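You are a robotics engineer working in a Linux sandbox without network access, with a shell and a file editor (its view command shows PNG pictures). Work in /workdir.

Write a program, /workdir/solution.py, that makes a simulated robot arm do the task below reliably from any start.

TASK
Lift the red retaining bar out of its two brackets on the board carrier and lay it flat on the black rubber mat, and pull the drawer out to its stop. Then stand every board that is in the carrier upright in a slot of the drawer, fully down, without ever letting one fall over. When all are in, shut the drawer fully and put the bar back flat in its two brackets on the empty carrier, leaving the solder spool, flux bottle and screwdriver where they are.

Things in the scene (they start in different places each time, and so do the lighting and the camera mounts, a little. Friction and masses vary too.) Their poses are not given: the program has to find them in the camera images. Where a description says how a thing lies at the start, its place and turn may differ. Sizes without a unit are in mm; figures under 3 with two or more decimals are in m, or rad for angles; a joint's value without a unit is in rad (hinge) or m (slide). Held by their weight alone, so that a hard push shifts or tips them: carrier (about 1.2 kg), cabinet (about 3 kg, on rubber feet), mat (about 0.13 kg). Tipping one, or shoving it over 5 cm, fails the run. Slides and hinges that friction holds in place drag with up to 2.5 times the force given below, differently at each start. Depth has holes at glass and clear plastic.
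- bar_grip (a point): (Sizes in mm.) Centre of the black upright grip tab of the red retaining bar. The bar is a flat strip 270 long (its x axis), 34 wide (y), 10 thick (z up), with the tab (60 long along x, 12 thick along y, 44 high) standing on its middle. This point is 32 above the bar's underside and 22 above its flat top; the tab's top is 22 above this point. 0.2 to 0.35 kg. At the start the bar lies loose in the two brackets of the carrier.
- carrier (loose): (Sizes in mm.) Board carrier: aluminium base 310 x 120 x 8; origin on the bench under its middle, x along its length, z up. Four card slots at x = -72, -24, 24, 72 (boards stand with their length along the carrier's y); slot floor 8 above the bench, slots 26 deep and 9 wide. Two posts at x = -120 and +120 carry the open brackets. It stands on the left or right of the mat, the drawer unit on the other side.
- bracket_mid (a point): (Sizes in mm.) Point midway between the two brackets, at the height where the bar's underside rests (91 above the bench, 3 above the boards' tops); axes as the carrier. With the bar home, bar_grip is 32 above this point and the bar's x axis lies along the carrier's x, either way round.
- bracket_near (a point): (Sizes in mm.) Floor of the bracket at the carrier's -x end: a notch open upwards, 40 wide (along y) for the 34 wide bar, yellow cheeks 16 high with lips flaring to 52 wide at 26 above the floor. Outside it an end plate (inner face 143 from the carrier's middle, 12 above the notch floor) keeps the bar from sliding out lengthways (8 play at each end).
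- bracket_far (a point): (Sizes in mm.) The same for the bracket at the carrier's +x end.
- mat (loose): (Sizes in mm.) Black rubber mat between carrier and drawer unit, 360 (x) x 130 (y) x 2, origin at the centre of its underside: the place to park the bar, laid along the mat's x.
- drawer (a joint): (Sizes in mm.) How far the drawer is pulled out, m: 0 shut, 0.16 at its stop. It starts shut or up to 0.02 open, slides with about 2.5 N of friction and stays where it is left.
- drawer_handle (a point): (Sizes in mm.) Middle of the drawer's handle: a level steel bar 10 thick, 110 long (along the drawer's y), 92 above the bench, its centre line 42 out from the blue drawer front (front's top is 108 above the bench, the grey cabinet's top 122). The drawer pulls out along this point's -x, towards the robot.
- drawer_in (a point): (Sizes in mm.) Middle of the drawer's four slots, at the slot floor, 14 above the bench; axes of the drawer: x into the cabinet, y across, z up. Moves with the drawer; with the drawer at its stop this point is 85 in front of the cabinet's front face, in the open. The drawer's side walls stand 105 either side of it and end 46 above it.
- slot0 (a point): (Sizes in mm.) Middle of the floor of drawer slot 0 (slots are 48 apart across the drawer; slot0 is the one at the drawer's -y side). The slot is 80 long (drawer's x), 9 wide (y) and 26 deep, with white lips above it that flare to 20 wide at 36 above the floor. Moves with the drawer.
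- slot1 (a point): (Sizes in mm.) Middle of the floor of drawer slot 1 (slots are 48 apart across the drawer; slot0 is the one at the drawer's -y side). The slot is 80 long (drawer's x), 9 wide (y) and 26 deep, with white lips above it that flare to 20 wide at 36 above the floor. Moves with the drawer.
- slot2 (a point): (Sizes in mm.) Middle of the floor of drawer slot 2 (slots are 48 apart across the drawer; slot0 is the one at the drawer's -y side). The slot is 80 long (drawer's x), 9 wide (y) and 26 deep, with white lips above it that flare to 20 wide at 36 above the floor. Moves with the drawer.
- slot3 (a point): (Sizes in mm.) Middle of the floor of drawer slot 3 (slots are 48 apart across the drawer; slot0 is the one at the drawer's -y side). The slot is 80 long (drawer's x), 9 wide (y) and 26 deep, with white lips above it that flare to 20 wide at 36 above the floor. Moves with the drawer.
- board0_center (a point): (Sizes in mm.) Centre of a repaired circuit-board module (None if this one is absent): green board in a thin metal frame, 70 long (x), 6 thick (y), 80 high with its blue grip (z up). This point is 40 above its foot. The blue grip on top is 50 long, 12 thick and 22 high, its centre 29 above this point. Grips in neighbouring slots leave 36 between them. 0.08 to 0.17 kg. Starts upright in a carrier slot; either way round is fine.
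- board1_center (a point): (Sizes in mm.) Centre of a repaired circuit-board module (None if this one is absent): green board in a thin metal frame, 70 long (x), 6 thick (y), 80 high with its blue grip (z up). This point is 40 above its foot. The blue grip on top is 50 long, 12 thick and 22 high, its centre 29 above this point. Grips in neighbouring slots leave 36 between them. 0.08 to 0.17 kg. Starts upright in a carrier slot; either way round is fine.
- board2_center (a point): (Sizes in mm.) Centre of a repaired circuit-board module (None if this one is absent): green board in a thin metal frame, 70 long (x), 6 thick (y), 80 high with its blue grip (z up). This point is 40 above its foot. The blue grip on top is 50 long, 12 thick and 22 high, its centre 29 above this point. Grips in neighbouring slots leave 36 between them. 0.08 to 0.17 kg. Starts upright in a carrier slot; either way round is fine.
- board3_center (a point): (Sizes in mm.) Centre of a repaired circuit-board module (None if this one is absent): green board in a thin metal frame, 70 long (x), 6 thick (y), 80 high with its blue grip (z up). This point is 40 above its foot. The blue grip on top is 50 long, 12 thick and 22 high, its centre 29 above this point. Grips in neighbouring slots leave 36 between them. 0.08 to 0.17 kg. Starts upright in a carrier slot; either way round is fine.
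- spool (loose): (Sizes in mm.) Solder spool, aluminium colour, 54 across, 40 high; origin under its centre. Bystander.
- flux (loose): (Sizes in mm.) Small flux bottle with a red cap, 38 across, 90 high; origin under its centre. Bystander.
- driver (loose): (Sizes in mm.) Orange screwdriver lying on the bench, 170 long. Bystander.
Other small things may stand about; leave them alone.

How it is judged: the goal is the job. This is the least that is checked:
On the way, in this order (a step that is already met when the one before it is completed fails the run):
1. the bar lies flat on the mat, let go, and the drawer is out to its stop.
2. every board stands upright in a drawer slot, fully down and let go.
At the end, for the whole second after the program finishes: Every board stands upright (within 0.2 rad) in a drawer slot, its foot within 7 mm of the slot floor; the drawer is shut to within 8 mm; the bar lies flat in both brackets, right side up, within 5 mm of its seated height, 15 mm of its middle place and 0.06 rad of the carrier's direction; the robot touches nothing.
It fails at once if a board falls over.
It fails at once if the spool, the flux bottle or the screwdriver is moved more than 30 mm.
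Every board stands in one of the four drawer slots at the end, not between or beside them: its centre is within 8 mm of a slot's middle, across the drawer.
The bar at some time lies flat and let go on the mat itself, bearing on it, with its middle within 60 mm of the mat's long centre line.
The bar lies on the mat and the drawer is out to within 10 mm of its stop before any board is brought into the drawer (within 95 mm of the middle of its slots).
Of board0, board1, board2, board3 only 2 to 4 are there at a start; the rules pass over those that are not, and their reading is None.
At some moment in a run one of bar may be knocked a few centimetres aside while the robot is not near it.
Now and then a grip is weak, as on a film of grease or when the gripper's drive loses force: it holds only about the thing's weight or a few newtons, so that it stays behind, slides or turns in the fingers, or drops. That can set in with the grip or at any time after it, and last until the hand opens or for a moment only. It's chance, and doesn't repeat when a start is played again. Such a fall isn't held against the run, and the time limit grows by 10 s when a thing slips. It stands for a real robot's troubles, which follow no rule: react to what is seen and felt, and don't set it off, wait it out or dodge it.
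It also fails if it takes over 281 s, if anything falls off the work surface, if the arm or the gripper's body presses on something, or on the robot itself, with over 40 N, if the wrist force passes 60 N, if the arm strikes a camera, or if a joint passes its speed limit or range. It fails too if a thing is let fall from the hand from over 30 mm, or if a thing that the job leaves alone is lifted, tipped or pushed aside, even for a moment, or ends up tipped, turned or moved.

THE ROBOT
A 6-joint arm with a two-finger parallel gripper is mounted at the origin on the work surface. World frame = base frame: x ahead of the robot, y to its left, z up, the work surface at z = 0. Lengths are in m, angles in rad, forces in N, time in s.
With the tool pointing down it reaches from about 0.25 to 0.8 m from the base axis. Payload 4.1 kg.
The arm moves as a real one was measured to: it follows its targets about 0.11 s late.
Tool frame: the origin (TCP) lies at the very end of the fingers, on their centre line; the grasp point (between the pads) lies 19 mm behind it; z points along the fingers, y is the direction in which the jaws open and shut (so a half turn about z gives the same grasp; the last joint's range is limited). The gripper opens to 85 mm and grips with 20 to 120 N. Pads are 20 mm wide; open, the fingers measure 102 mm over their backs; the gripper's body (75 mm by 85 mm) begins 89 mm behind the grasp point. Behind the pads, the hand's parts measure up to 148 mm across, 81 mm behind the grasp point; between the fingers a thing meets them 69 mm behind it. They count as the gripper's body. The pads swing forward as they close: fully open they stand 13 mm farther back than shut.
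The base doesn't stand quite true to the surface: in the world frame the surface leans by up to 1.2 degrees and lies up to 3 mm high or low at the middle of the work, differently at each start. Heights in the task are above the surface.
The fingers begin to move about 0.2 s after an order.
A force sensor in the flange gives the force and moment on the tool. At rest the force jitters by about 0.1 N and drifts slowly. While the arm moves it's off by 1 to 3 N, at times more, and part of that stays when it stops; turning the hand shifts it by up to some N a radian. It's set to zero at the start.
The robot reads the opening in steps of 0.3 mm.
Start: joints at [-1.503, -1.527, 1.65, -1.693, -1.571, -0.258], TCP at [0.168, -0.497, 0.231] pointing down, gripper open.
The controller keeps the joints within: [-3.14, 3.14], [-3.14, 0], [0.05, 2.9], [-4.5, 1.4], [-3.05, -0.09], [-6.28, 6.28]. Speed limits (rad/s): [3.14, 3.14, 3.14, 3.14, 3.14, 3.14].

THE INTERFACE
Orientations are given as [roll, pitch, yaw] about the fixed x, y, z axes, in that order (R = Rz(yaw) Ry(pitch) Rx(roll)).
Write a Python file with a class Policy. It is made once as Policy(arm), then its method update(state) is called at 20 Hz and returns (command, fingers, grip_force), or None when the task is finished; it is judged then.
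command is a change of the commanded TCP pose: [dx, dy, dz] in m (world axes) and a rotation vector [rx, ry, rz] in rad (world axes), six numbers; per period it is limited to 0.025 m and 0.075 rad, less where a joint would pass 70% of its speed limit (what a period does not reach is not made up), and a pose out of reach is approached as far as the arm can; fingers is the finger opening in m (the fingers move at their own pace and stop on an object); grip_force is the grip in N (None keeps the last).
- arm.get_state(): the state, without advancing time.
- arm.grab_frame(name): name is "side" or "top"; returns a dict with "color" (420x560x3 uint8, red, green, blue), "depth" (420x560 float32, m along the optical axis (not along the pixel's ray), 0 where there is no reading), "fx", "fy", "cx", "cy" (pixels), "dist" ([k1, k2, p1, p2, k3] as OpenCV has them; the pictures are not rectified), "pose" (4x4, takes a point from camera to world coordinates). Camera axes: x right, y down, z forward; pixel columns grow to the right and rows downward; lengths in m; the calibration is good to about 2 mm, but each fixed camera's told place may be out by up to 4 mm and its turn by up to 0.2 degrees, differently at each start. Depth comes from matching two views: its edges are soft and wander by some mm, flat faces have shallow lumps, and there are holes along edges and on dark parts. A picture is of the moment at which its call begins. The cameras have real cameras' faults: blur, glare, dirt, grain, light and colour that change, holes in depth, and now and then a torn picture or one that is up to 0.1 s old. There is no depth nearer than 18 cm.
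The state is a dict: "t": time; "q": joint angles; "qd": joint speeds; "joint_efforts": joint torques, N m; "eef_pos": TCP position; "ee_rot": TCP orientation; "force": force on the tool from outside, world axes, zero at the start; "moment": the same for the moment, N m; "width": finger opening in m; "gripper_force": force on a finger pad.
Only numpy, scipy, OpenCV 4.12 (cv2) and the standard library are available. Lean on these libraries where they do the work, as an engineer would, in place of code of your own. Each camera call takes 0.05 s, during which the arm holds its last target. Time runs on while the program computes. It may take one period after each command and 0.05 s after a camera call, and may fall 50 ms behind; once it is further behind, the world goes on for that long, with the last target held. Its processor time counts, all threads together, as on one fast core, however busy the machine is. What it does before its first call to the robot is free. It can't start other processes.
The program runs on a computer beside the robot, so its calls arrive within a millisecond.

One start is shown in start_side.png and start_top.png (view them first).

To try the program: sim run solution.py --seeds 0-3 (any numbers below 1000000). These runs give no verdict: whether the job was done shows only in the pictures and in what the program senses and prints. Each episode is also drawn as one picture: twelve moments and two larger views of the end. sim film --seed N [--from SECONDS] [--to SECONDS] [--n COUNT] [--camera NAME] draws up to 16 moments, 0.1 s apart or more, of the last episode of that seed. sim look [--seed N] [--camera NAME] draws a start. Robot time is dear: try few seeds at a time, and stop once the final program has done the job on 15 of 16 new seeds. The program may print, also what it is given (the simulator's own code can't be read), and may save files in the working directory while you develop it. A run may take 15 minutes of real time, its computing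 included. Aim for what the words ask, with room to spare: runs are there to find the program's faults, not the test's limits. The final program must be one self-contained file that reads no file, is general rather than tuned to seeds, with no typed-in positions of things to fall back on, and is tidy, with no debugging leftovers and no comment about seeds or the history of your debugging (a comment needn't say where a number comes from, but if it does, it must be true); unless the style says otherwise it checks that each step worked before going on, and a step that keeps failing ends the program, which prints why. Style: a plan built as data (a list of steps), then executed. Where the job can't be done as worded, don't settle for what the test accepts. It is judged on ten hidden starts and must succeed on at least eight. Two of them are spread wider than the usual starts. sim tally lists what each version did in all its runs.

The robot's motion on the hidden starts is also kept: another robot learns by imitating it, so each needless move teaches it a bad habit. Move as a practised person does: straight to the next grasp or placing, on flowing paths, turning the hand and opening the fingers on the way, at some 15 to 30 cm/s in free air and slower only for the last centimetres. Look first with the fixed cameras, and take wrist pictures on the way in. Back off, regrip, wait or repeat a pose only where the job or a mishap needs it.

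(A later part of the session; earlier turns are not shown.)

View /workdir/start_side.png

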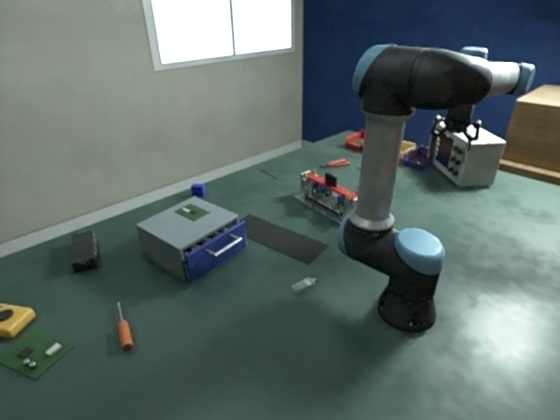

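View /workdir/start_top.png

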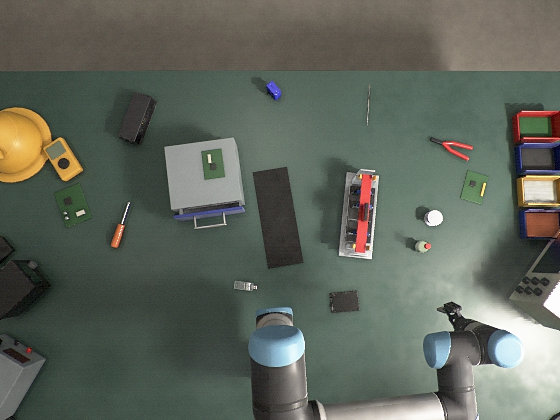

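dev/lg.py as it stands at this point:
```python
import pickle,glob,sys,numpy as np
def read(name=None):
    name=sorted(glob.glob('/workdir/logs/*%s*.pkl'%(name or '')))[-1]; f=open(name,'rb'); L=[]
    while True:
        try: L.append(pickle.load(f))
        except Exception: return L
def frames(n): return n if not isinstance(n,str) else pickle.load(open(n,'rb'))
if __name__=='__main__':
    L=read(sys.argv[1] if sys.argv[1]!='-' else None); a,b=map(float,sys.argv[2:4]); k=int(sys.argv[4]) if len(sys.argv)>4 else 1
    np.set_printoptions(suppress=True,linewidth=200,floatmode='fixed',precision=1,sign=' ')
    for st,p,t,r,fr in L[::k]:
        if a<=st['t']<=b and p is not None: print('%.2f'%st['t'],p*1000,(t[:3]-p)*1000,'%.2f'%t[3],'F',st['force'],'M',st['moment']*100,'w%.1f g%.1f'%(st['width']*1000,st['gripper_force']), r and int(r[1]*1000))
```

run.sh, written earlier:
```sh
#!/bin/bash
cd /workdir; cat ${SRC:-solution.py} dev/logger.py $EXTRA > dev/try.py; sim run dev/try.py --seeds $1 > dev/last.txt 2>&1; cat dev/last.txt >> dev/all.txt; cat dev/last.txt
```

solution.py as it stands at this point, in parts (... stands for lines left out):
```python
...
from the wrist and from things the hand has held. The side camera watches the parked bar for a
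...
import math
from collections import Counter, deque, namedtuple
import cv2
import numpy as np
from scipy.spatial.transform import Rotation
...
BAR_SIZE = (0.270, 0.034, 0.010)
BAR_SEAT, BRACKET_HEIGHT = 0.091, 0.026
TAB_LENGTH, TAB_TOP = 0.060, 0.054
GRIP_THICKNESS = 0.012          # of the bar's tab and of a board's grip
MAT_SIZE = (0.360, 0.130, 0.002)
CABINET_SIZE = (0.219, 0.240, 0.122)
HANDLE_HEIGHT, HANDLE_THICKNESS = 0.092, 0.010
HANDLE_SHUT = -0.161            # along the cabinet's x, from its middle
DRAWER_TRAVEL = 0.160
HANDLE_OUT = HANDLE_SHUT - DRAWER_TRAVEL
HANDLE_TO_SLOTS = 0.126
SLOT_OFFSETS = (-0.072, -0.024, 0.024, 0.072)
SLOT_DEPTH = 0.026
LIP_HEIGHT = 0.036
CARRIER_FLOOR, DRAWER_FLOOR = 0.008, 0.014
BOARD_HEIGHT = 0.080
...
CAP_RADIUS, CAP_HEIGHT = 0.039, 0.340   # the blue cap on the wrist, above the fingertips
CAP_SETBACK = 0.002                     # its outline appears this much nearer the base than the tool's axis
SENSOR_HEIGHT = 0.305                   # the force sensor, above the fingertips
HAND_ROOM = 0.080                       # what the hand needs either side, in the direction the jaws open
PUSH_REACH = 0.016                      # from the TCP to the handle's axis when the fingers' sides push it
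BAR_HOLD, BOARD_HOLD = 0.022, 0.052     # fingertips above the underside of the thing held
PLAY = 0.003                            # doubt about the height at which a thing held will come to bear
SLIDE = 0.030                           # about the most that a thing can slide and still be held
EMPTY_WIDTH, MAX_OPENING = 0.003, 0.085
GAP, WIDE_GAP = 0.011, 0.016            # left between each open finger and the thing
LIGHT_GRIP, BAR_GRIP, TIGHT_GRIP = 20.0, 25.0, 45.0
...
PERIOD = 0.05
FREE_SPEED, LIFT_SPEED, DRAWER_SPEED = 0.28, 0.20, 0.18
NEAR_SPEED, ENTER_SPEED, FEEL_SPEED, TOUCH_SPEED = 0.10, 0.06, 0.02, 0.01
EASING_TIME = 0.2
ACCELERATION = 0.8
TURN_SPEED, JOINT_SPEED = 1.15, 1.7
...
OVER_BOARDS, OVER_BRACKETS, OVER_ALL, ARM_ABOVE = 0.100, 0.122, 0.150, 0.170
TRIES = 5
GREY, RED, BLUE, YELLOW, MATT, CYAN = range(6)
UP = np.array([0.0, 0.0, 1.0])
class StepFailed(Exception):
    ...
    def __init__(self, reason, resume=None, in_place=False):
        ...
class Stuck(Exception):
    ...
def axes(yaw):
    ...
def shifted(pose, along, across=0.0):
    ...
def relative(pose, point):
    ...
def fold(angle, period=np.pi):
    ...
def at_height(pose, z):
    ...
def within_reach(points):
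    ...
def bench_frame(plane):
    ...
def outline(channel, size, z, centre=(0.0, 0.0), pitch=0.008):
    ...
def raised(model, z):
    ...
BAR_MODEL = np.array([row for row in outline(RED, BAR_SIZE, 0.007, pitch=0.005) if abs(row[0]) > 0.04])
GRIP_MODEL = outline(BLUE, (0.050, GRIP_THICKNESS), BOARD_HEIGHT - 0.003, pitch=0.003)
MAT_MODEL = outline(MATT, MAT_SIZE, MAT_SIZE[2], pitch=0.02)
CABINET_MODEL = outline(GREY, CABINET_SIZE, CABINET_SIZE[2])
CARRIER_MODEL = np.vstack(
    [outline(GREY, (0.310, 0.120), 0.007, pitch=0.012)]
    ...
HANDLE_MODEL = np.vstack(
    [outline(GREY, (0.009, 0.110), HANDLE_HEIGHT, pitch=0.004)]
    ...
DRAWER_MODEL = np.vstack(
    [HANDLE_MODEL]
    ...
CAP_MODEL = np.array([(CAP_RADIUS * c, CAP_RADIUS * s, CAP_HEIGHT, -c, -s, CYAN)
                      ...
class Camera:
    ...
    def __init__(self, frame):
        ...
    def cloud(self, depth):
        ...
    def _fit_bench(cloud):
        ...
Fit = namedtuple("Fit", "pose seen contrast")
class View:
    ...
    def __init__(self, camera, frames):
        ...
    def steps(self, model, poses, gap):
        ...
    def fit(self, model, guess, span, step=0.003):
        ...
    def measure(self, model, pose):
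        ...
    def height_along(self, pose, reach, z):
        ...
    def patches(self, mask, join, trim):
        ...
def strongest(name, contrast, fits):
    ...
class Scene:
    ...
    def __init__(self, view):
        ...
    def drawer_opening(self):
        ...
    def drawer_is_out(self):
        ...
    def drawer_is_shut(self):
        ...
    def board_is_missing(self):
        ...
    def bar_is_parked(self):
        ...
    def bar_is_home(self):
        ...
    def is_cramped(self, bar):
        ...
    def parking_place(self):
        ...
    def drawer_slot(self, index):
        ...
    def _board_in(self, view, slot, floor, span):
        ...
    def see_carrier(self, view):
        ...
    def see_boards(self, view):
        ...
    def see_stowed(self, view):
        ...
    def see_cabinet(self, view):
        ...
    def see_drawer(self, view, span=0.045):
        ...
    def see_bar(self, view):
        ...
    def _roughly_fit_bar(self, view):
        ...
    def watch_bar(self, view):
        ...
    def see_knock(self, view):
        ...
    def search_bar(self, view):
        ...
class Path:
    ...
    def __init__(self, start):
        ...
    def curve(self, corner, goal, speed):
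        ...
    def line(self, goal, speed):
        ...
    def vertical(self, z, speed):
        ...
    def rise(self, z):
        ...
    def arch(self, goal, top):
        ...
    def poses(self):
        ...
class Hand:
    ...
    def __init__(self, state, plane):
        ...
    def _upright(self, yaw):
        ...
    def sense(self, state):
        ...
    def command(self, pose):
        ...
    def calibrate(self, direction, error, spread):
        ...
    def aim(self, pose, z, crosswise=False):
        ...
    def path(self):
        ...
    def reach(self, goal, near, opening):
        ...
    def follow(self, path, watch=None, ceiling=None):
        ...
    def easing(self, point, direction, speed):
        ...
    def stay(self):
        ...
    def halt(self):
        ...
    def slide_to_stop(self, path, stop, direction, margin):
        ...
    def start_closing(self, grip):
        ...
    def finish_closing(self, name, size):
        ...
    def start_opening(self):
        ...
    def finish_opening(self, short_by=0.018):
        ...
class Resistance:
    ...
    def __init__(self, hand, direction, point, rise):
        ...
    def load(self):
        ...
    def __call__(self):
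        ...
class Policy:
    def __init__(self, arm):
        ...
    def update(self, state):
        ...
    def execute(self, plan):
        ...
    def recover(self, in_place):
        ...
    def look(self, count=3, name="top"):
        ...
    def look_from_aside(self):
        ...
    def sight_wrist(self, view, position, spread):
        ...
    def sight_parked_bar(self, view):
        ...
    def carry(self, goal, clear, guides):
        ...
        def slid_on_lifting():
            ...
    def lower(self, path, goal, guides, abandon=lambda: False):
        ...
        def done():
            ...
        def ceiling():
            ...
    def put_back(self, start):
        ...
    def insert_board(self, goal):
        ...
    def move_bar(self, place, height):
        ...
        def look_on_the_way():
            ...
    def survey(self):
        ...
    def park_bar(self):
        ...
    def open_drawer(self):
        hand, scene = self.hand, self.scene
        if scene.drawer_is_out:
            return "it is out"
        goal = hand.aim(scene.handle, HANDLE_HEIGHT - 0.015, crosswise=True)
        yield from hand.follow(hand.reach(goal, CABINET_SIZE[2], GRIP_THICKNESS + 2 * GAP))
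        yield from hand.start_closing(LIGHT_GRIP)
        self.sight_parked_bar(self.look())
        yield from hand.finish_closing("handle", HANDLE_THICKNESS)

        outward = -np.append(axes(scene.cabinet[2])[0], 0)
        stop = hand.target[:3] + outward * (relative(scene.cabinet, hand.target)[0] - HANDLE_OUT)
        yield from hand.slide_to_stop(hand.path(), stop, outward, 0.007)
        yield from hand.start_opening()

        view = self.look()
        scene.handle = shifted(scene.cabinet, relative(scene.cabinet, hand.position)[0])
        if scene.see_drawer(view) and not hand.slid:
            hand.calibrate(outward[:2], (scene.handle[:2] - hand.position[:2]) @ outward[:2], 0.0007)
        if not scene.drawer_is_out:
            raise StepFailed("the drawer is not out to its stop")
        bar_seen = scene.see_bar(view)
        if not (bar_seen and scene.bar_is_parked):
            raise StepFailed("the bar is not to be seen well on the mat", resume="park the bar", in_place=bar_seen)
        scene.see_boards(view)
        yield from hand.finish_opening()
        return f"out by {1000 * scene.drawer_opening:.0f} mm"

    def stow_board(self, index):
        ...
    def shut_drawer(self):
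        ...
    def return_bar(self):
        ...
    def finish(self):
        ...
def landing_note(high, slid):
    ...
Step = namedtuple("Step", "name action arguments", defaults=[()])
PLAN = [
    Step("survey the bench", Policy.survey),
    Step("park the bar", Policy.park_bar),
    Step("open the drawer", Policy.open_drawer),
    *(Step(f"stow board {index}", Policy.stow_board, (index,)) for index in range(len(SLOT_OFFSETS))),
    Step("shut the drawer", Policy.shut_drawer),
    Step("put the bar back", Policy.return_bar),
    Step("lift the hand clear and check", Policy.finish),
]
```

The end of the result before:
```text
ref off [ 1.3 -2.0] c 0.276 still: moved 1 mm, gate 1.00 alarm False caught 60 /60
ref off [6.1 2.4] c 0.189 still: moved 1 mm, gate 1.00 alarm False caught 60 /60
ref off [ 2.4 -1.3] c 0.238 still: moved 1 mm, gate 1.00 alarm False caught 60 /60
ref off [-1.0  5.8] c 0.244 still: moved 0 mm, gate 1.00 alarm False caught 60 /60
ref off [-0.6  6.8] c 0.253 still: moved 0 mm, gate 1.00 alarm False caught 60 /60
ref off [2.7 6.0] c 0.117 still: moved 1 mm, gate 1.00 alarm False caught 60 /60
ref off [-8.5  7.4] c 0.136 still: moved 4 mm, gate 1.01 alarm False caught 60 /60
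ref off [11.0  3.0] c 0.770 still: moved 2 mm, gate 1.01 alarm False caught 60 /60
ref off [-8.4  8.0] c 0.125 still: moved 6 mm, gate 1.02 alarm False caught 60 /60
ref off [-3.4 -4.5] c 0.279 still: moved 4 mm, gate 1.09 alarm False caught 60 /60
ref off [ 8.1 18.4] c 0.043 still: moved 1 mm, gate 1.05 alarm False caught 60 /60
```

```bash
cd /workdir && python3 - <<'E'
s=open('solution.py').read()
a='''        bar_seen = scene.see_bar(view)
        if not (bar_seen and scene.bar_is_parked):
            raise StepFailed("the bar is not to be seen well on the mat", resume="park the bar", in_place=bar_seen)
        scene.see_boards(view)
'''
b='''        bar_seen = scene.see_bar(view)
        scene.see_boards(view)
        if not (bar_seen and scene.bar_is_parked):
            raise StepFailed("the bar is not to be seen well on the mat", resume="park the bar", in_place=bar_seen)
'''
assert s.count(a)==1; open('solution.py','w').write(s.replace(a,b))
E
awk 'length>120' solution.py; python3 -m pyflakes solution.py 2>/dev/null; diff dev/v15.py solution.py; md5sum solution.py
sim run solution.py --seeds 4000-4007 > dev/f4.txt; grep -v -E 'none there|printed|survey' dev/f4.txt
```

```text
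5c5,6
< from the wrist and from things the hand has held. The job itself is the list PLAN at the end.
---
> from the wrist and from things the hand has held. The side camera watches the parked bar for a
> knock while the arm hides it from above. The job itself is the list PLAN at the end.
66,67c67,68
<     resume names the step to go back to, if it is not the same one. in_place says that the thing
<     is still where it was, under the hand, so that there is no need to look for it.
---
>     resume names the step to go back to, if it is not the same one. in_place says that the
>     thing's place is known, so that there is no need to look for it.
293a295
>         self.bar_from_side = None       # its fit in a side view, while that is being watched
400a403,417
>     def _roughly_fit_bar(self, view):
>         return view.fit(raised(BAR_MODEL, self.bar_height), self.bar, (0.09, 0.09, 0.3), 0.015)
> 
>     def watch_bar(self, view):
>         """Notes how a side view shows the bar, if it shows it about where it is known to lie."""
>         fit = self._roughly_fit_bar(view)
>         shown = fit.contrast > 0.04 * self.vivid and math.dist(fit.pose[:2], self.bar[:2]) < 0.03
>         self.bar_from_side = fit if shown else None
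> 
>     def see_knock(self, view):
>         """Whether a second side view shows the watched bar elsewhere. Such a view is too poor to aim by."""
>         before, self.bar_from_side = self.bar_from_side, None
>         fit, unmoved = self._roughly_fit_bar(view), view.measure(raised(BAR_MODEL, self.bar_height), before.pose)
>         return math.dist(fit.pose[:2], before.pose[:2]) > 0.025 and fit.contrast > 1.15 * unmoved.contrast
> 
410c427
<         self.bar_astray = not (self.bar_is_parked or self.bar_is_home)
---
>         self.bar_astray, self.bar_from_side = not (self.bar_is_parked or self.bar_is_home), None
552c569
<         ceiling gives a further limit on the speed. Both are called each period.
---
>         ceiling gives a further limit on the speed, for a move that feels its way. Both are called each period.
556c573
<         while progress < last + (3 if watch else 0):
---
>         while progress < last + (3 if ceiling else 0):
655c672,673
<         self.camera = self.scene = self.hand = None
---
>         self.cameras = {}
>         self.scene = self.hand = None
693,695c711,714
<     def look(self, count=3):
<         frames = [self.arm.grab_frame("top") for _ in range(count)]
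<         self.camera = self.camera or Camera(frames[0])
---
>     def look(self, count=3, name="top"):
>         frames = [self.arm.grab_frame(name) for _ in range(count)]
>         if name not in self.cameras:
>             self.cameras[name] = Camera(frames[0])
698c717
<         return View(self.camera, frames)
---
>         return View(self.cameras[name], frames)
816c835
<         def sight_on_the_way():
---
>         def look_on_the_way():
819a839,841
>             coming_down = math.dist(hand.target[:3], tab_top[:3]) < 0.055
>             if scene.bar_from_side and coming_down and scene.see_knock(self.look(1, "side")):
>                 raise StepFailed("the bar has been knocked aside")
821,822c843
<         path = hand.reach(goal, tab_top[2] + 0.025, size + 2 * WIDE_GAP)
<         yield from hand.follow(path, None if self.sighted else sight_on_the_way)
---
>         yield from hand.follow(hand.reach(goal, tab_top[2] + 0.025, size + 2 * WIDE_GAP), look_on_the_way)
837c858
<         plane = self.camera.plane.copy()
---
>         plane = self.cameras["top"].plane.copy()
879a901
>         scene.see_boards(view)
882d903
<         scene.see_boards(view)
935a957
>         scene.watch_bar(self.look(1, "side"))
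a68b418afa0fbabe9d3f255151b61c9a  solution.py
seed 4000: ran (40.32 s, 0.37 s of it while the program computed)
  peaks (forces smoothed over 0.04 s; joint_speed as a share of its limit): {'wrist_N': 17.72, 'joint_speed': 0.3}
    park the bar: set down +0.2 mm from the height expected
    open the drawer: out by 161 mm
    stow board 1: in drawer slot 3, set down +0.5 mm from the height expected
    stow board 3: in drawer slot 2, set down +0.4 mm from the height expected
    shut the drawer: shut
    put the bar back: set down +0.1 mm from the height expected
    lift the hand clear and check: done, 2 boards stowed, the drawer 0 mm from shut
seed 4001: ran (55.58 s, 0.28 s of it while the program computed)
  peaks (forces smoothed over 0.04 s; joint_speed as a share of its limit): {'wrist_N': 13.31, 'joint_speed': 0.26}
    park the bar: set down -0.3 mm from the height expected
    open the drawer: out by 159 mm
    stow board 0: in drawer slot 3, set down -0.3 mm from the height expected
    stow board 1: in drawer slot 2, set down -0.2 mm from the height expected
    stow board 2: in drawer slot 1, set down -0.2 mm from the height expected
    stow board 3: in drawer slot 0, set down -0.3 mm from the height expected
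    shut the drawer: shut; the bar has been knocked 79 mm
    put the bar back: set down +0.5 mm from the height expected
    lift the hand clear and check: done, 4 boards stowed, the drawer 0 mm from shut
seed 4002: ran (67.12 s, 0.42 s of it while the program computed)
  peaks (forces smoothed over 0.04 s; joint_speed as a share of its limit): {'wrist_N': 18.46, 'joint_speed': 0.47}
    park the bar: set down -0.2 mm from the height expected
    open the drawer: out by 162 mm
    stow board 0: trying again, because the board slid in the fingers
    stow board 0: in drawer slot 3, set down -1.2 mm from the height expected
    stow board 1: in drawer slot 2, set down -1.3 mm from the height expected
    stow board 2: in drawer slot 1, set down -1.7 mm from the height expected
    stow board 3: in drawer slot 0, set down -1.8 mm from the height expected
    shut the drawer: shut
    put the bar back: set down +0.4 mm from the height expected
    lift the hand clear and check: done, 4 boards stowed, the drawer 1 mm from shut
seed 4003: ran (57.43 s, 0.23 s of it while the program computed)
  peaks (forces smoothed over 0.04 s; joint_speed as a share of its limit): {'wrist_N': 18.04, 'joint_speed': 0.29}
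    park the bar: set down +1.4 mm from the height expected
    open the drawer: out by 161 mm
    stow board 0: in drawer slot 0, set down +1.5 mm from the height expected
    stow board 1: in drawer slot 1, set down +1.4 mm from the height expected
    stow board 2: in drawer slot 2, set down +1.3 mm from the height expected
    stow board 3: in drawer slot 3, set down +1.3 mm from the height expected
    shut the drawer: shut; the bar has been knocked 90 mm
    put the bar back: set down +0.6 mm from the height expected
    lift the hand clear and check: done, 4 boards stowed, the drawer 0 mm from shut
seed 4004: ran (38.03 s, 0.28 s of it while the program computed)
  peaks (forces smoothed over 0.04 s; joint_speed as a share of its limit): {'wrist_N': 19.89, 'joint_speed': 0.27}
    park the bar: set down +0.3 mm from the height expected
    open the drawer: out by 162 mm
    stow board 0: in drawer slot 0, set down +0.4 mm from the height expected
    stow board 2: in drawer slot 1, set down +0.4 mm from the height expected
    shut the drawer: shut; the bar has been knocked 83 mm
    put the bar back: set down -0.0 mm from the height expected
    lift the hand clear and check: done, 2 boards stowed, the drawer 0 mm from shut
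seed 4005: ran (49.86 s, 0.31 s of it while the program computed)
  peaks (forces smoothed over 0.04 s; joint_speed as a share of its limit): {'wrist_N': 24.14, 'joint_speed': 0.26}
    park the bar: trying again, because the bar slid in the fingers
    park the bar: set down +0.3 mm from the height expected
    open the drawer: out by 162 mm
    stow board 0: trying again, because the board slid in the fingers
    stow board 0: in drawer slot 0, set down +0.8 mm from the height expected
    stow board 1: in drawer slot 1, set down +0.9 mm from the height expected
    stow board 2: in drawer slot 2, set down +0.9 mm from the height expected
    shut the drawer: shut
    put the bar back: set down -0.2 mm from the height expected
    lift the hand clear and check: done, 3 boards stowed, the drawer 0 mm from shut
seed 4006: ran (45.2 s, 0.4 s of it while the program computed)
  peaks (forces smoothed over 0.04 s; joint_speed as a share of its limit): {'wrist_N': 14.64, 'joint_speed': 0.27}
    park the bar: set down +0.5 mm from the height expected
    open the drawer: out by 160 mm
    stow board 0: in drawer slot 3, set down +1.3 mm from the height expected
    stow board 1: in drawer slot 2, set down +1.5 mm from the height expected
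    stow board 2: in drawer slot 1, set down +1.9 mm from the height expected
    shut the drawer: shut
    put the bar back: set down -0.2 mm from the height expected
    lift the hand clear and check: done, 3 boards stowed, the drawer 0 mm from shut
seed 4007: ran (57.42 s, 0.32 s of it while the program computed)
  peaks (forces smoothed over 0.04 s; joint_speed as a share of its limit): {'wrist_N': 27.06, 'joint_speed': 0.3}
    park the bar: set down +0.1 mm from the height expected
    open the drawer: out by 160 mm
    stow board 0: in drawer slot 3, set down +0.6 mm from the height expected
    stow board 1: in drawer slot 2, set down +0.5 mm from the height expected
    stow board 2: in drawer slot 1, set down +0.4 mm from the height expected
    stow board 3: in drawer slot 0, set down +0.3 mm from the height expected
    shut the drawer: shut; the bar has been knocked 86 mm
    put the bar back: set down +0.4 mm from the height expected
    lift the hand clear and check: done, 4 boards stowed, the drawer 0 mm from shut
seed 4000 drawn, picture: /workdir/pics/film_113_4000.png
seed 4001 drawn, picture: /workdir/pics/film_113_4001.png
seed 4002 drawn, picture: /workdir/pics/film_113_4002.png
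seed 4003 drawn, picture: /workdir/pics/film_113_4003.png
seed 4004 drawn, picture: /workdir/pics/film_113_4004.png
seed 4005 drawn, picture: /workdir/pics/film_113_4005.png
seed 4006 drawn, picture: /workdir/pics/film_113_4006.png
seed 4007 drawn, picture: /workdir/pics/film_113_4007.png
8 run
```

```bash
cd /workdir && sim run solution.py --seeds 4008-4015 > dev/f5.txt; grep -v -E 'none there|printed|survey' dev/f5.txt
python3 - <<'E'
import cv2,glob,numpy as np
for name,seeds in (('a',range(4000,4008)),('b',range(4008,4016))):
    T=[]
    for s in seeds:
        im=cv2.imread(sorted(glob.glob('pics/film_*_%d.png'%s))[-1])
        t=np.hstack([im[780:980,100:480],im[830:1030,650:1030]]); t=cv2.resize(t,None,fx=1.25,fy=1.25,interpolation=cv2.INTER_CUBIC)
        cv2.putText(t,str(s),(4,18),0,.6,(0,255,255),2); T.append(t)
    cv2.imwrite('dev/%s.png'%name,np.vstack([np.hstack(T[i:i+2]) for i in range(0,8,2)]))
E
```

View /workdir/dev/a.png

View /workdir/dev/b.png

```text
seed 4008: ran (38.53 s, 0.33 s of it while the program computed)
  peaks (forces smoothed over 0.04 s; joint_speed as a share of its limit): {'wrist_N': 19.56, 'joint_speed': 0.25}
    park the bar: set down +0.3 mm from the height expected
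    open the drawer: out by 161 mm
    stow board 1: in drawer slot 3, set down +0.8 mm from the height expected
    stow board 3: in drawer slot 2, set down +0.8 mm from the height expected
    shut the drawer: shut; the bar has been knocked 66 mm
    put the bar back: set down +0.4 mm from the height expected
    lift the hand clear and check: done, 2 boards stowed, the drawer 1 mm from shut
seed 4009: ran (57.71 s, 0.26 s of it while the program computed)
  peaks (forces smoothed over 0.04 s; joint_speed as a share of its limit): {'wrist_N': 17.22, 'joint_speed': 0.27}
    park the bar: set down +0.5 mm from the height expected
    open the drawer: out by 160 mm
    stow board 0: in drawer slot 3, set down +0.7 mm from the height expected
    stow board 1: in drawer slot 2, set down +0.7 mm from the height expected
    stow board 2: in drawer slot 1, set down +0.5 mm from the height expected
    stow board 3: in drawer slot 0, set down +0.4 mm from the height expected
    shut the drawer: shut
    put the bar back: set down -0.2 mm from the height expected
    lift the hand clear and check: done, 4 boards stowed, the drawer 0 mm from shut
seed 4010: ran (47.2 s, 0.25 s of it while the program computed)
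  peaks (forces smoothed over 0.04 s; joint_speed as a share of its limit): {'wrist_N': 14.81, 'joint_speed': 0.29}
    park the bar: set down +0.1 mm from the height expected
    open the drawer: trying again, because the bar is not to be seen well on the mat
    park the bar: set down +0.2 mm from the height expected
    open the drawer: it is out
    stow board 1: in drawer slot 3, set down -0.1 mm from the height expected
    stow board 2: in drawer slot 2, set down -0.1 mm from the height expected
    shut the drawer: shut
    put the bar back: set down +0.0 mm from the height expected
    lift the hand clear and check: done, 2 boards stowed, the drawer 1 mm from shut
seed 4011: ran (38.08 s, 0.17 s of it while the program computed)
  peaks (forces smoothed over 0.04 s; joint_speed as a share of its limit): {'wrist_N': 21.84, 'joint_speed': 0.48}
    park the bar: set down +0.1 mm from the height expected
    open the drawer: out by 160 mm
    stow board 0: in drawer slot 0, set down -4.2 mm from the height expected
    stow board 2: in drawer slot 1, set down -0.7 mm from the height expected
    shut the drawer: shut
    put the bar back: set down +0.3 mm from the height expected
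    lift the hand clear and check: done, 2 boards stowed, the drawer 0 mm from shut
seed 4012: ran (38.86 s, 0.71 s of it while the program computed)
  peaks (forces smoothed over 0.04 s; joint_speed as a share of its limit): {'wrist_N': 26.78, 'joint_speed': 0.5}
    park the bar: set down +0.1 mm from the height expected
    open the drawer: out by 163 mm
    stow board 0: in drawer slot 0, set down -0.4 mm from the height expected
    stow board 2: in drawer slot 1, set down -0.2 mm from the height expected
    shut the drawer: shut
    put the bar back: set down +0.3 mm from the height expected
    lift the hand clear and check: done, 2 boards stowed, the drawer 0 mm from shut
seed 4013: ran (60.18 s, 0.48 s of it while the program computed)
  peaks (forces smoothed over 0.04 s; joint_speed as a share of its limit): {'wrist_N': 16.4, 'joint_speed': 0.48}
    park the bar: set down -0.3 mm from the height expected
    open the drawer: out by 159 mm
    stow board 0: in drawer slot 3, set down -0.6 mm from the height expected
    stow board 1: in drawer slot 2, set down -0.7 mm from the height expected
    stow board 2: in drawer slot 1, set down -1.0 mm from the height expected
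    stow board 3: in drawer slot 0, set down -1.1 mm from the height expected
    shut the drawer: shut; the bar has been knocked 68 mm
    put the bar back: set down +0.4 mm from the height expected
    lift the hand clear and check: done, 4 boards stowed, the drawer 0 mm from shut
seed 4014: ran (43.47 s, 0.32 s of it while the program computed)
  peaks (forces smoothed over 0.04 s; joint_speed as a share of its limit): {'wrist_N': 21.28, 'joint_speed': 0.47}
    park the bar: trying again, because the bar slid in the fingers
    park the bar: set down -0.2 mm from the height expected
    open the drawer: out by 160 mm
    stow board 0: in drawer slot 0, set down -0.2 mm from the height expected
    stow board 2: in drawer slot 1, set down -0.2 mm from the height expected
    shut the drawer: shut
    put the bar back: set down +0.4 mm from the height expected
    lift the hand clear and check: done, 2 boards stowed, the drawer 0 mm from shut
seed 4015: ran (46.76 s, 1.06 s of it while the program computed)
  peaks (forces smoothed over 0.04 s; joint_speed as a share of its limit): {'wrist_N': 57.53, 'joint_speed': 0.29}
    park the bar: set down +0.6 mm from the height expected
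    open the drawer: trying again, because the bar is not to be seen well on the mat
    park the bar: set down +0.2 mm from the height expected
    open the drawer: it is out
    stow board 2: trying again, because the fingers missed the board
    stow board 2: trying again, because the fingers missed the board
    stow board 2: trying again, because the fingers missed the board
    stow board 2: trying again, because the fingers missed the board
    stow board 2: giving up, because the fingers missed the board
seed 4008 drawn, picture: /workdir/pics/film_121_4008.png
seed 4009 drawn, picture: /workdir/pics/film_121_4009.png
seed 4010 drawn, picture: /workdir/pics/film_121_4010.png
seed 4011 drawn, picture: /workdir/pics/film_121_4011.png
seed 4012 drawn, picture: /workdir/pics/film_121_4012.png
seed 4013 drawn, picture: /workdir/pics/film_121_4013.png
seed 4014 drawn, picture: /workdir/pics/film_121_4014.png
seed 4015 drawn, picture: /workdir/pics/film_121_4015.png
8 run
```

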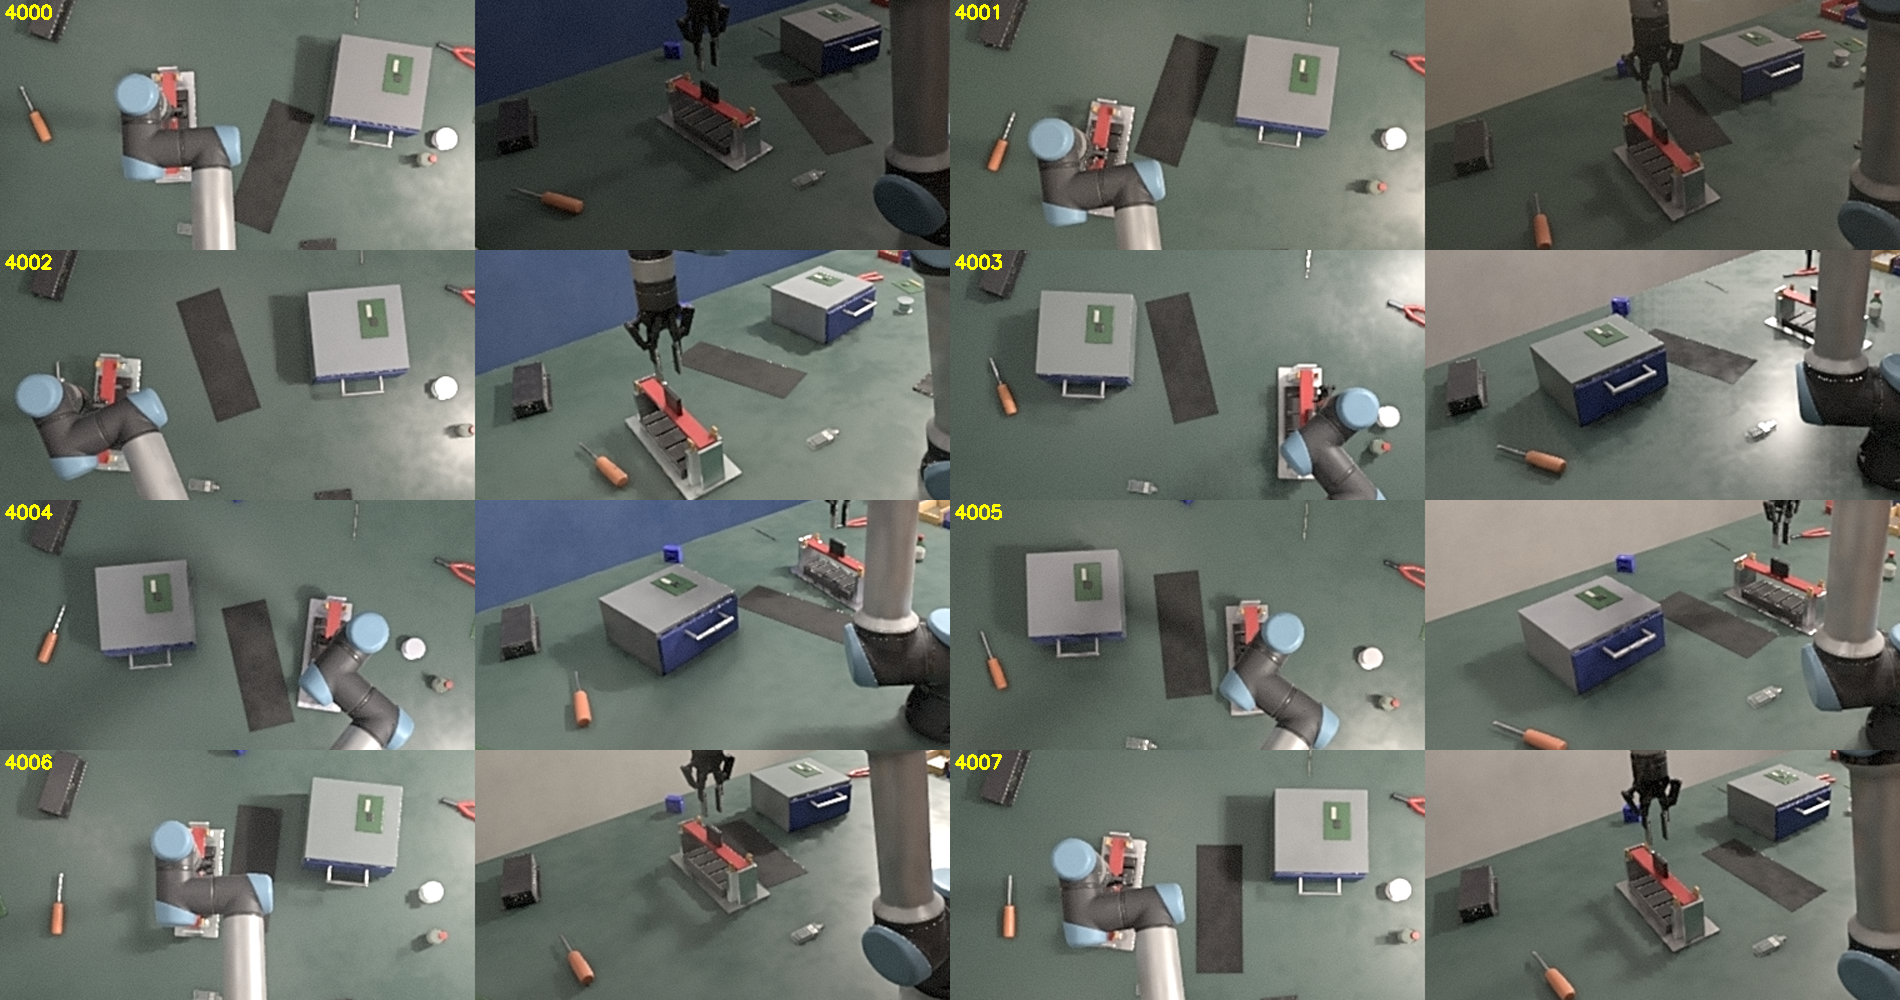

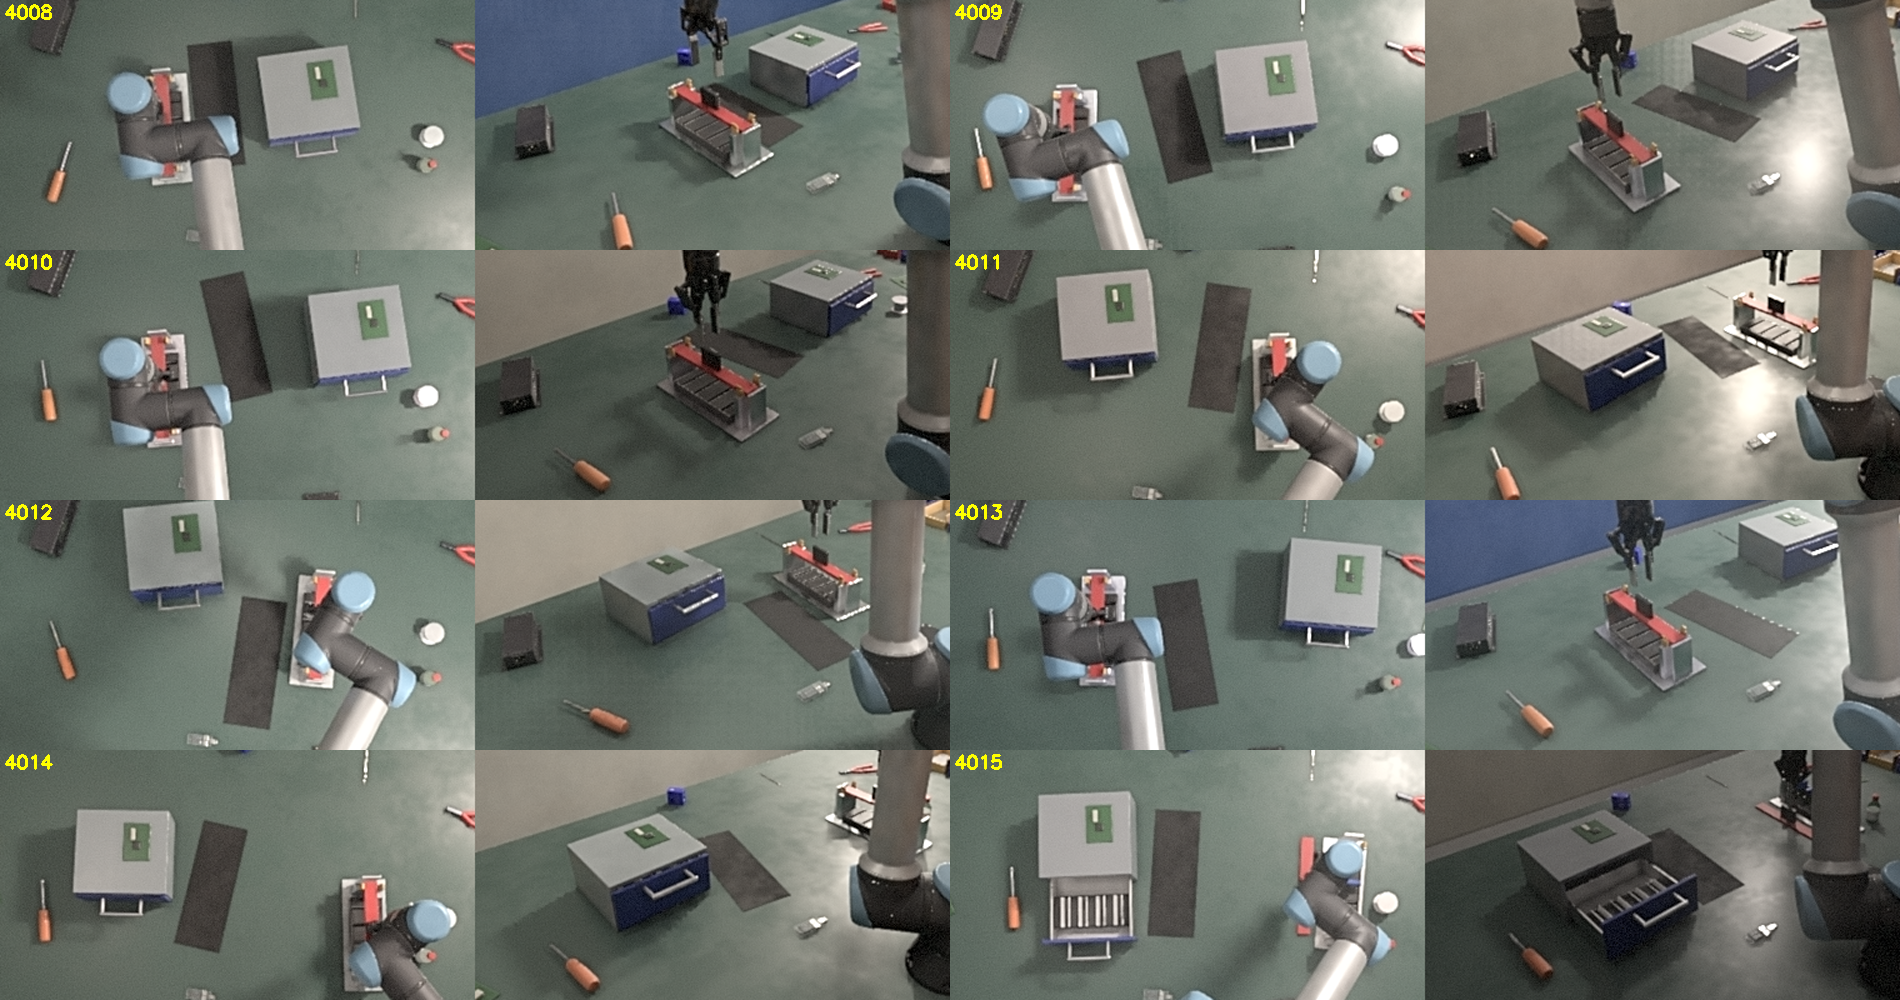

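```bash
cd /workdir && sim film --seed 4015 --from 0 --to 27 --n 16 --camera top; sim look --seed 4015 --camera top; sim tally | tail -4
```

```text
picture: /workdir/pics/part_16_4015.png
picture: /workdir/pics/look_1.png
version 18, dev/try.py: 1 runs, on seeds 10; peak wrist force 13 N, highest fall 0 mm, largest shift of a thing to be left alone 0 mm
version 19, solution.py: 8 runs, on seeds 3000-3007; peak wrist force 63 N, highest fall 0 mm, largest shift of a thing to be left alone 0 mm
version 20, dev/try.py: 2 runs, on seeds 3003-3004; peak wrist force 16 N, highest fall 0 mm, largest shift of a thing to be left alone 0 mm
version 21, solution.py as it stands: 16 runs, on seeds 4000-4015; peak wrist force 58 N, highest fall 4 mm, largest shift of a thing to be left alone 0 mm
```

View /workdir/pics/part_16_4015.png

View /workdir/pics/look_1.png

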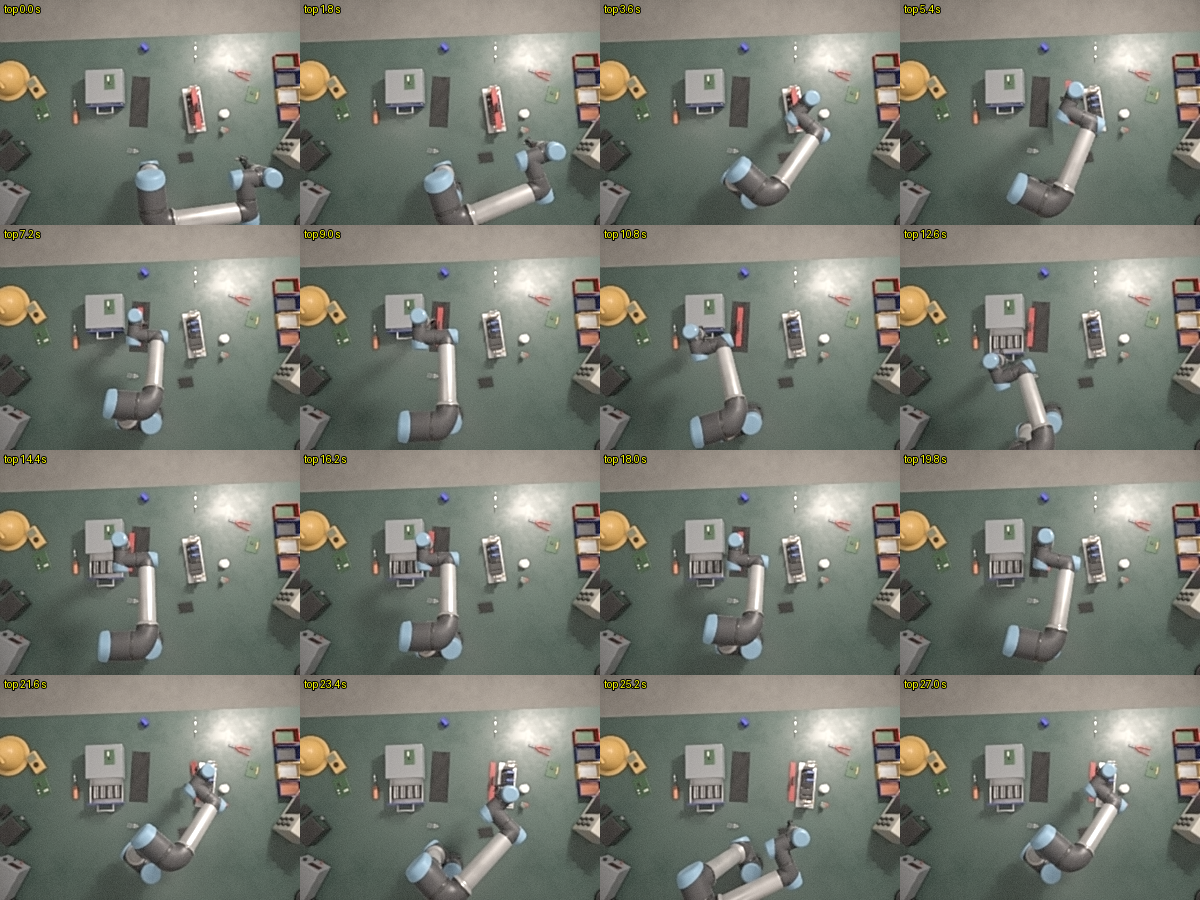

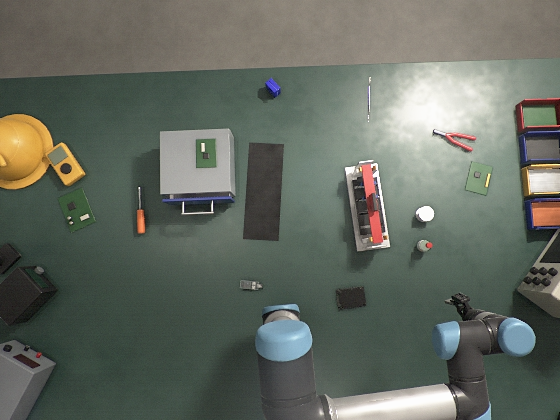

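```bash
cd /workdir && cp solution.py dev/v21.py && python3 - <<'E'
s=open('solution.py').read()
a='''        scene.see_boards(view)
        yield from hand.finish_opening()
        return landing_note(high, hand.slid)
'''
b='''        scene.see_boards(view)
        yield from hand.finish_opening()
        if not centred:     # the fingers span the tab's length, and must be above it before they narrow
            yield from hand.follow(hand.path().rise(OVER_BOARDS))
        return landing_note(high, hand.slid)
'''
assert s.count(a)==1; open('solution.py','w').write(s.replace(a,b))
E
cat > dev/inject5.py <<'E'

# a second parking by the tab's ends, and a late knock faked by displacing the believed pose
_od, _sd = _Inner.open_drawer, _Inner.shut_drawer
_done = []
def _open(self):
    r = yield from _od(self)
    if not _done and r != "it is out":
        _done.append(1); self.scene.mat = shifted(self.scene.mat, 0, 0)
        self.scene.bar_height = 0.0021
        _c = Scene.is_cramped
        Scene.is_cramped = lambda s, b: b is s.bar and s.bar_height == 0.0021 or _c(s, b)
        raise StepFailed("FORCED", resume="park the bar", in_place=True)
    return r
def _shut(self):
    r = yield from _sd(self)
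    s = self.scene; d = np.array([0.05, -0.02, 0.05]); print('watched', s.bar_from_side is not None)
    if s.bar_from_side:
        s.bar = s.bar + d; s.bar_from_side = s.bar_from_side._replace(pose=s.bar_from_side.pose + d)
    return r
PLAN[:] = [p._replace(action={_od: _open, _sd: _shut}.get(p.action, p.action)) for p in PLAN]
E
EXTRA="dev/inject5.py" dev/run.sh 4015 | grep -v -E 'none there|printed|survey'
```

```text
seed 4015: ran (51.21 s, 1.06 s of it while the program computed)
  peaks (forces smoothed over 0.04 s; joint_speed as a share of its limit): {'wrist_N': 17.79, 'joint_speed': 0.29}
    log /workdir/logs/1799221302265728285
    park the bar: set down +0.5 mm from the height expected
    open the drawer: trying again, because the bar is not to be seen well on the mat
    park the bar: set down +0.2 mm from the height expected
    open the drawer: it is out
    stow board 2: in drawer slot 0, set down +0.9 mm from the height expected
    stow board 3: in drawer slot 1, set down +0.9 mm from the height expected
    watched True
    shut the drawer: shut
    put the bar back: trying again, because the bar has been knocked aside
    put the bar back: set down -0.4 mm from the height expected
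    lift the hand clear and check: done, 2 boards stowed, the drawer 1 mm from shut
seed 4015 drawn, picture: /workdir/pics/film_122_4015.png
1 run
```

View /workdir/pics/film_122_4015.png

```bash
cd /workdir && python3 dev/lg.py - 17.5 21.5 3 | sed -E 's/F .* w/ w/'
```

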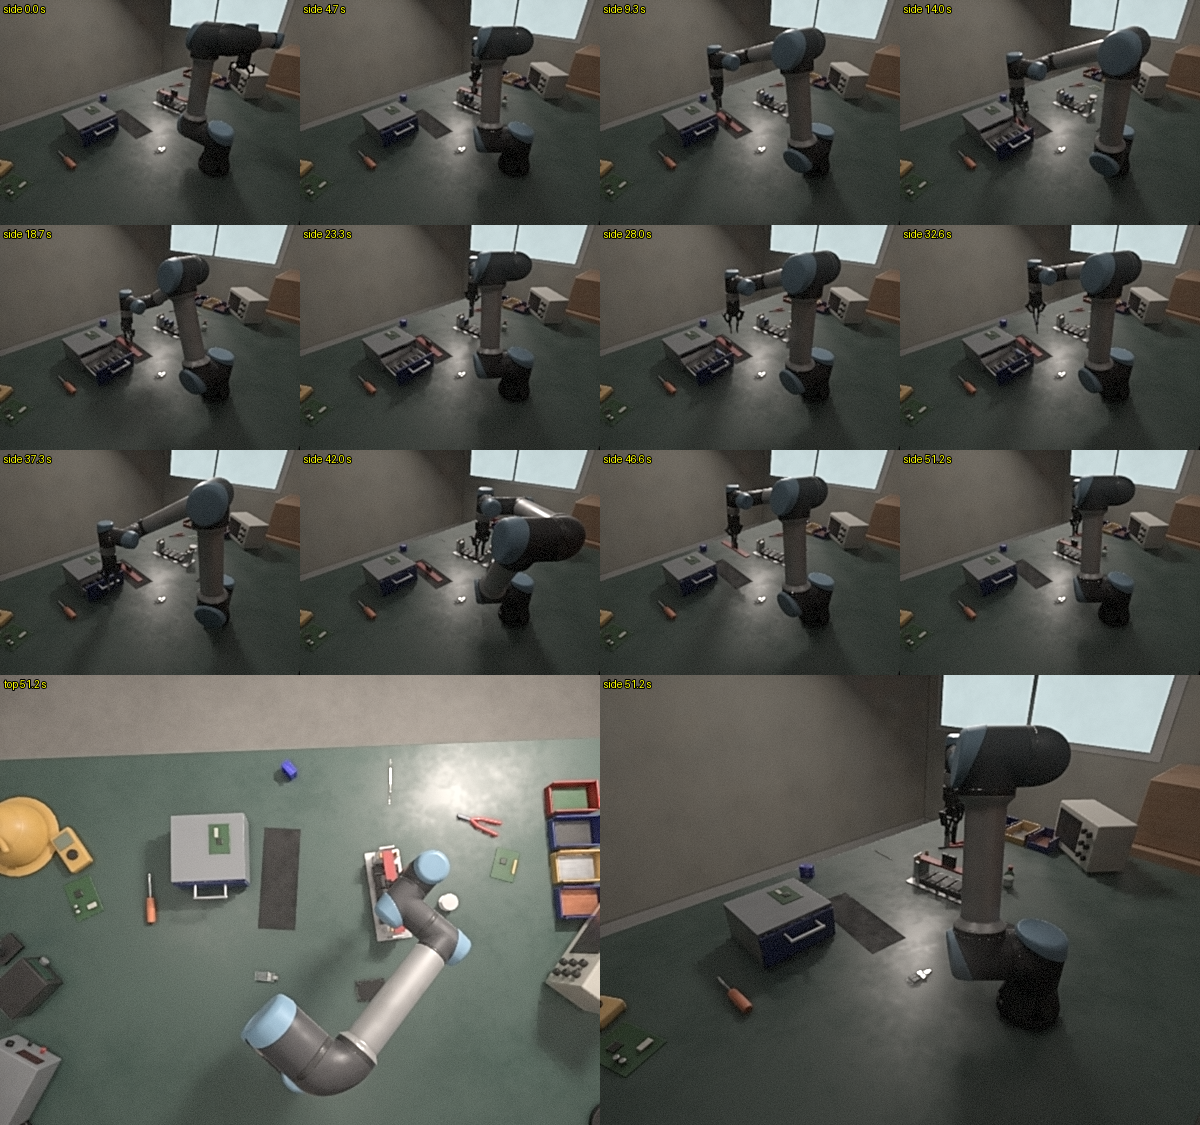

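```text
17.60 [ 602.5   64.0  102.0] [  0.0  -0.0 -30.2] 1.49  w58.6 g27.6 0
17.75 [ 602.4   64.0   72.8] [  0.1  -0.0 -22.3] 1.49  w58.6 g27.6 0
17.90 [ 602.1   64.0   51.7] [  0.5  -0.0 -10.5] 1.49  w58.6 g27.6 0
18.05 [ 602.2   64.0   41.3] [ 0.3 -0.0 -8.5] 1.49  w58.6 g27.6 0
18.20 [ 602.3   64.0   33.0] [ 0.3 -0.0 -4.7] 1.49  w58.6 g27.6 0
18.35 [ 602.2   64.0   28.2] [ 0.3 -0.0 -1.9] 1.49  w58.6 g27.6 0
18.50 [ 602.3   64.0   26.1] [ 0.3 -0.0 -1.3] 1.49  w58.6 g27.6 0
18.65 [ 602.3   64.0   24.6] [ 0.3 -0.0 -1.2] 1.49  w58.6 g27.6 0
18.80 [ 602.4   64.1   24.3] [ 0.1 -0.0 -0.1] 1.49  w58.6 g28.4 80
19.10 [ 602.3   64.1   24.7] [ 0.1 -0.0  8.0] 1.49  w79.4 g0.0 80
19.25 [ 602.2   64.1   33.2] [ 0.3 -0.0 24.0] 1.49  w80.7 g0.0 80
19.40 [ 602.4   64.1   56.5] [  0.0   0.0  28.5] 1.49  w80.7 g0.0 80
19.55 [ 602.7   64.0   83.2] [-0.3  0.0 15.4] 1.49  w80.7 g0.0 80
19.70 [ 602.7   64.0   97.6] [-0.3  0.0  6.3] 1.49  w80.7 g0.0 34
19.85 [ 602.3   64.1  104.6] [-0.3 -3.2 18.6] 1.49  w80.7 g0.0 34
20.00 [ 601.8   59.5  122.4] [ -3.0 -24.8  19.3] 1.50  w59.6 g0.0 34
20.15 [ 599.1   34.5  140.4] [ -5.2 -39.9   8.5] 1.52  w37.3 g0.0 34
20.30 [594.4  -4.2 148.3] [ -5.5 -41.9   1.7] 1.54  w33.9 g0.0 34
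20.45 [589.4 -44.8 149.9] [ -5.5 -42.1   0.1] 1.56  w33.9 g0.0 34
20.60 [584.3 -85.5 150.0] [ -5.4 -42.1  -0.0] 1.58  w33.9 g0.0 34
20.75 [ 579.3 -126.2  150.0] [ -5.4 -42.1  -0.0] 1.60  w33.9 g0.0 34
20.90 [ 574.3 -167.0  150.0] [ -5.4 -42.2  -0.0] 1.63  w33.9 g0.0 34
21.05 [ 569.3 -207.8  149.9] [ -5.4 -42.0  -2.5] 1.65  w33.9 g0.0 34
21.20 [ 564.4 -248.4  147.1] [ -5.3 -39.9 -11.9] 1.67  w33.9 g0.0 34
21.35 [ 559.8 -285.9  134.9] [ -3.0 -21.6 -24.0] 1.67  w33.9 g0.0 34
21.50 [ 557.1 -305.6  112.1] [ -0.4  -3.2 -19.2] 1.67  w33.9 g0.0 34
```

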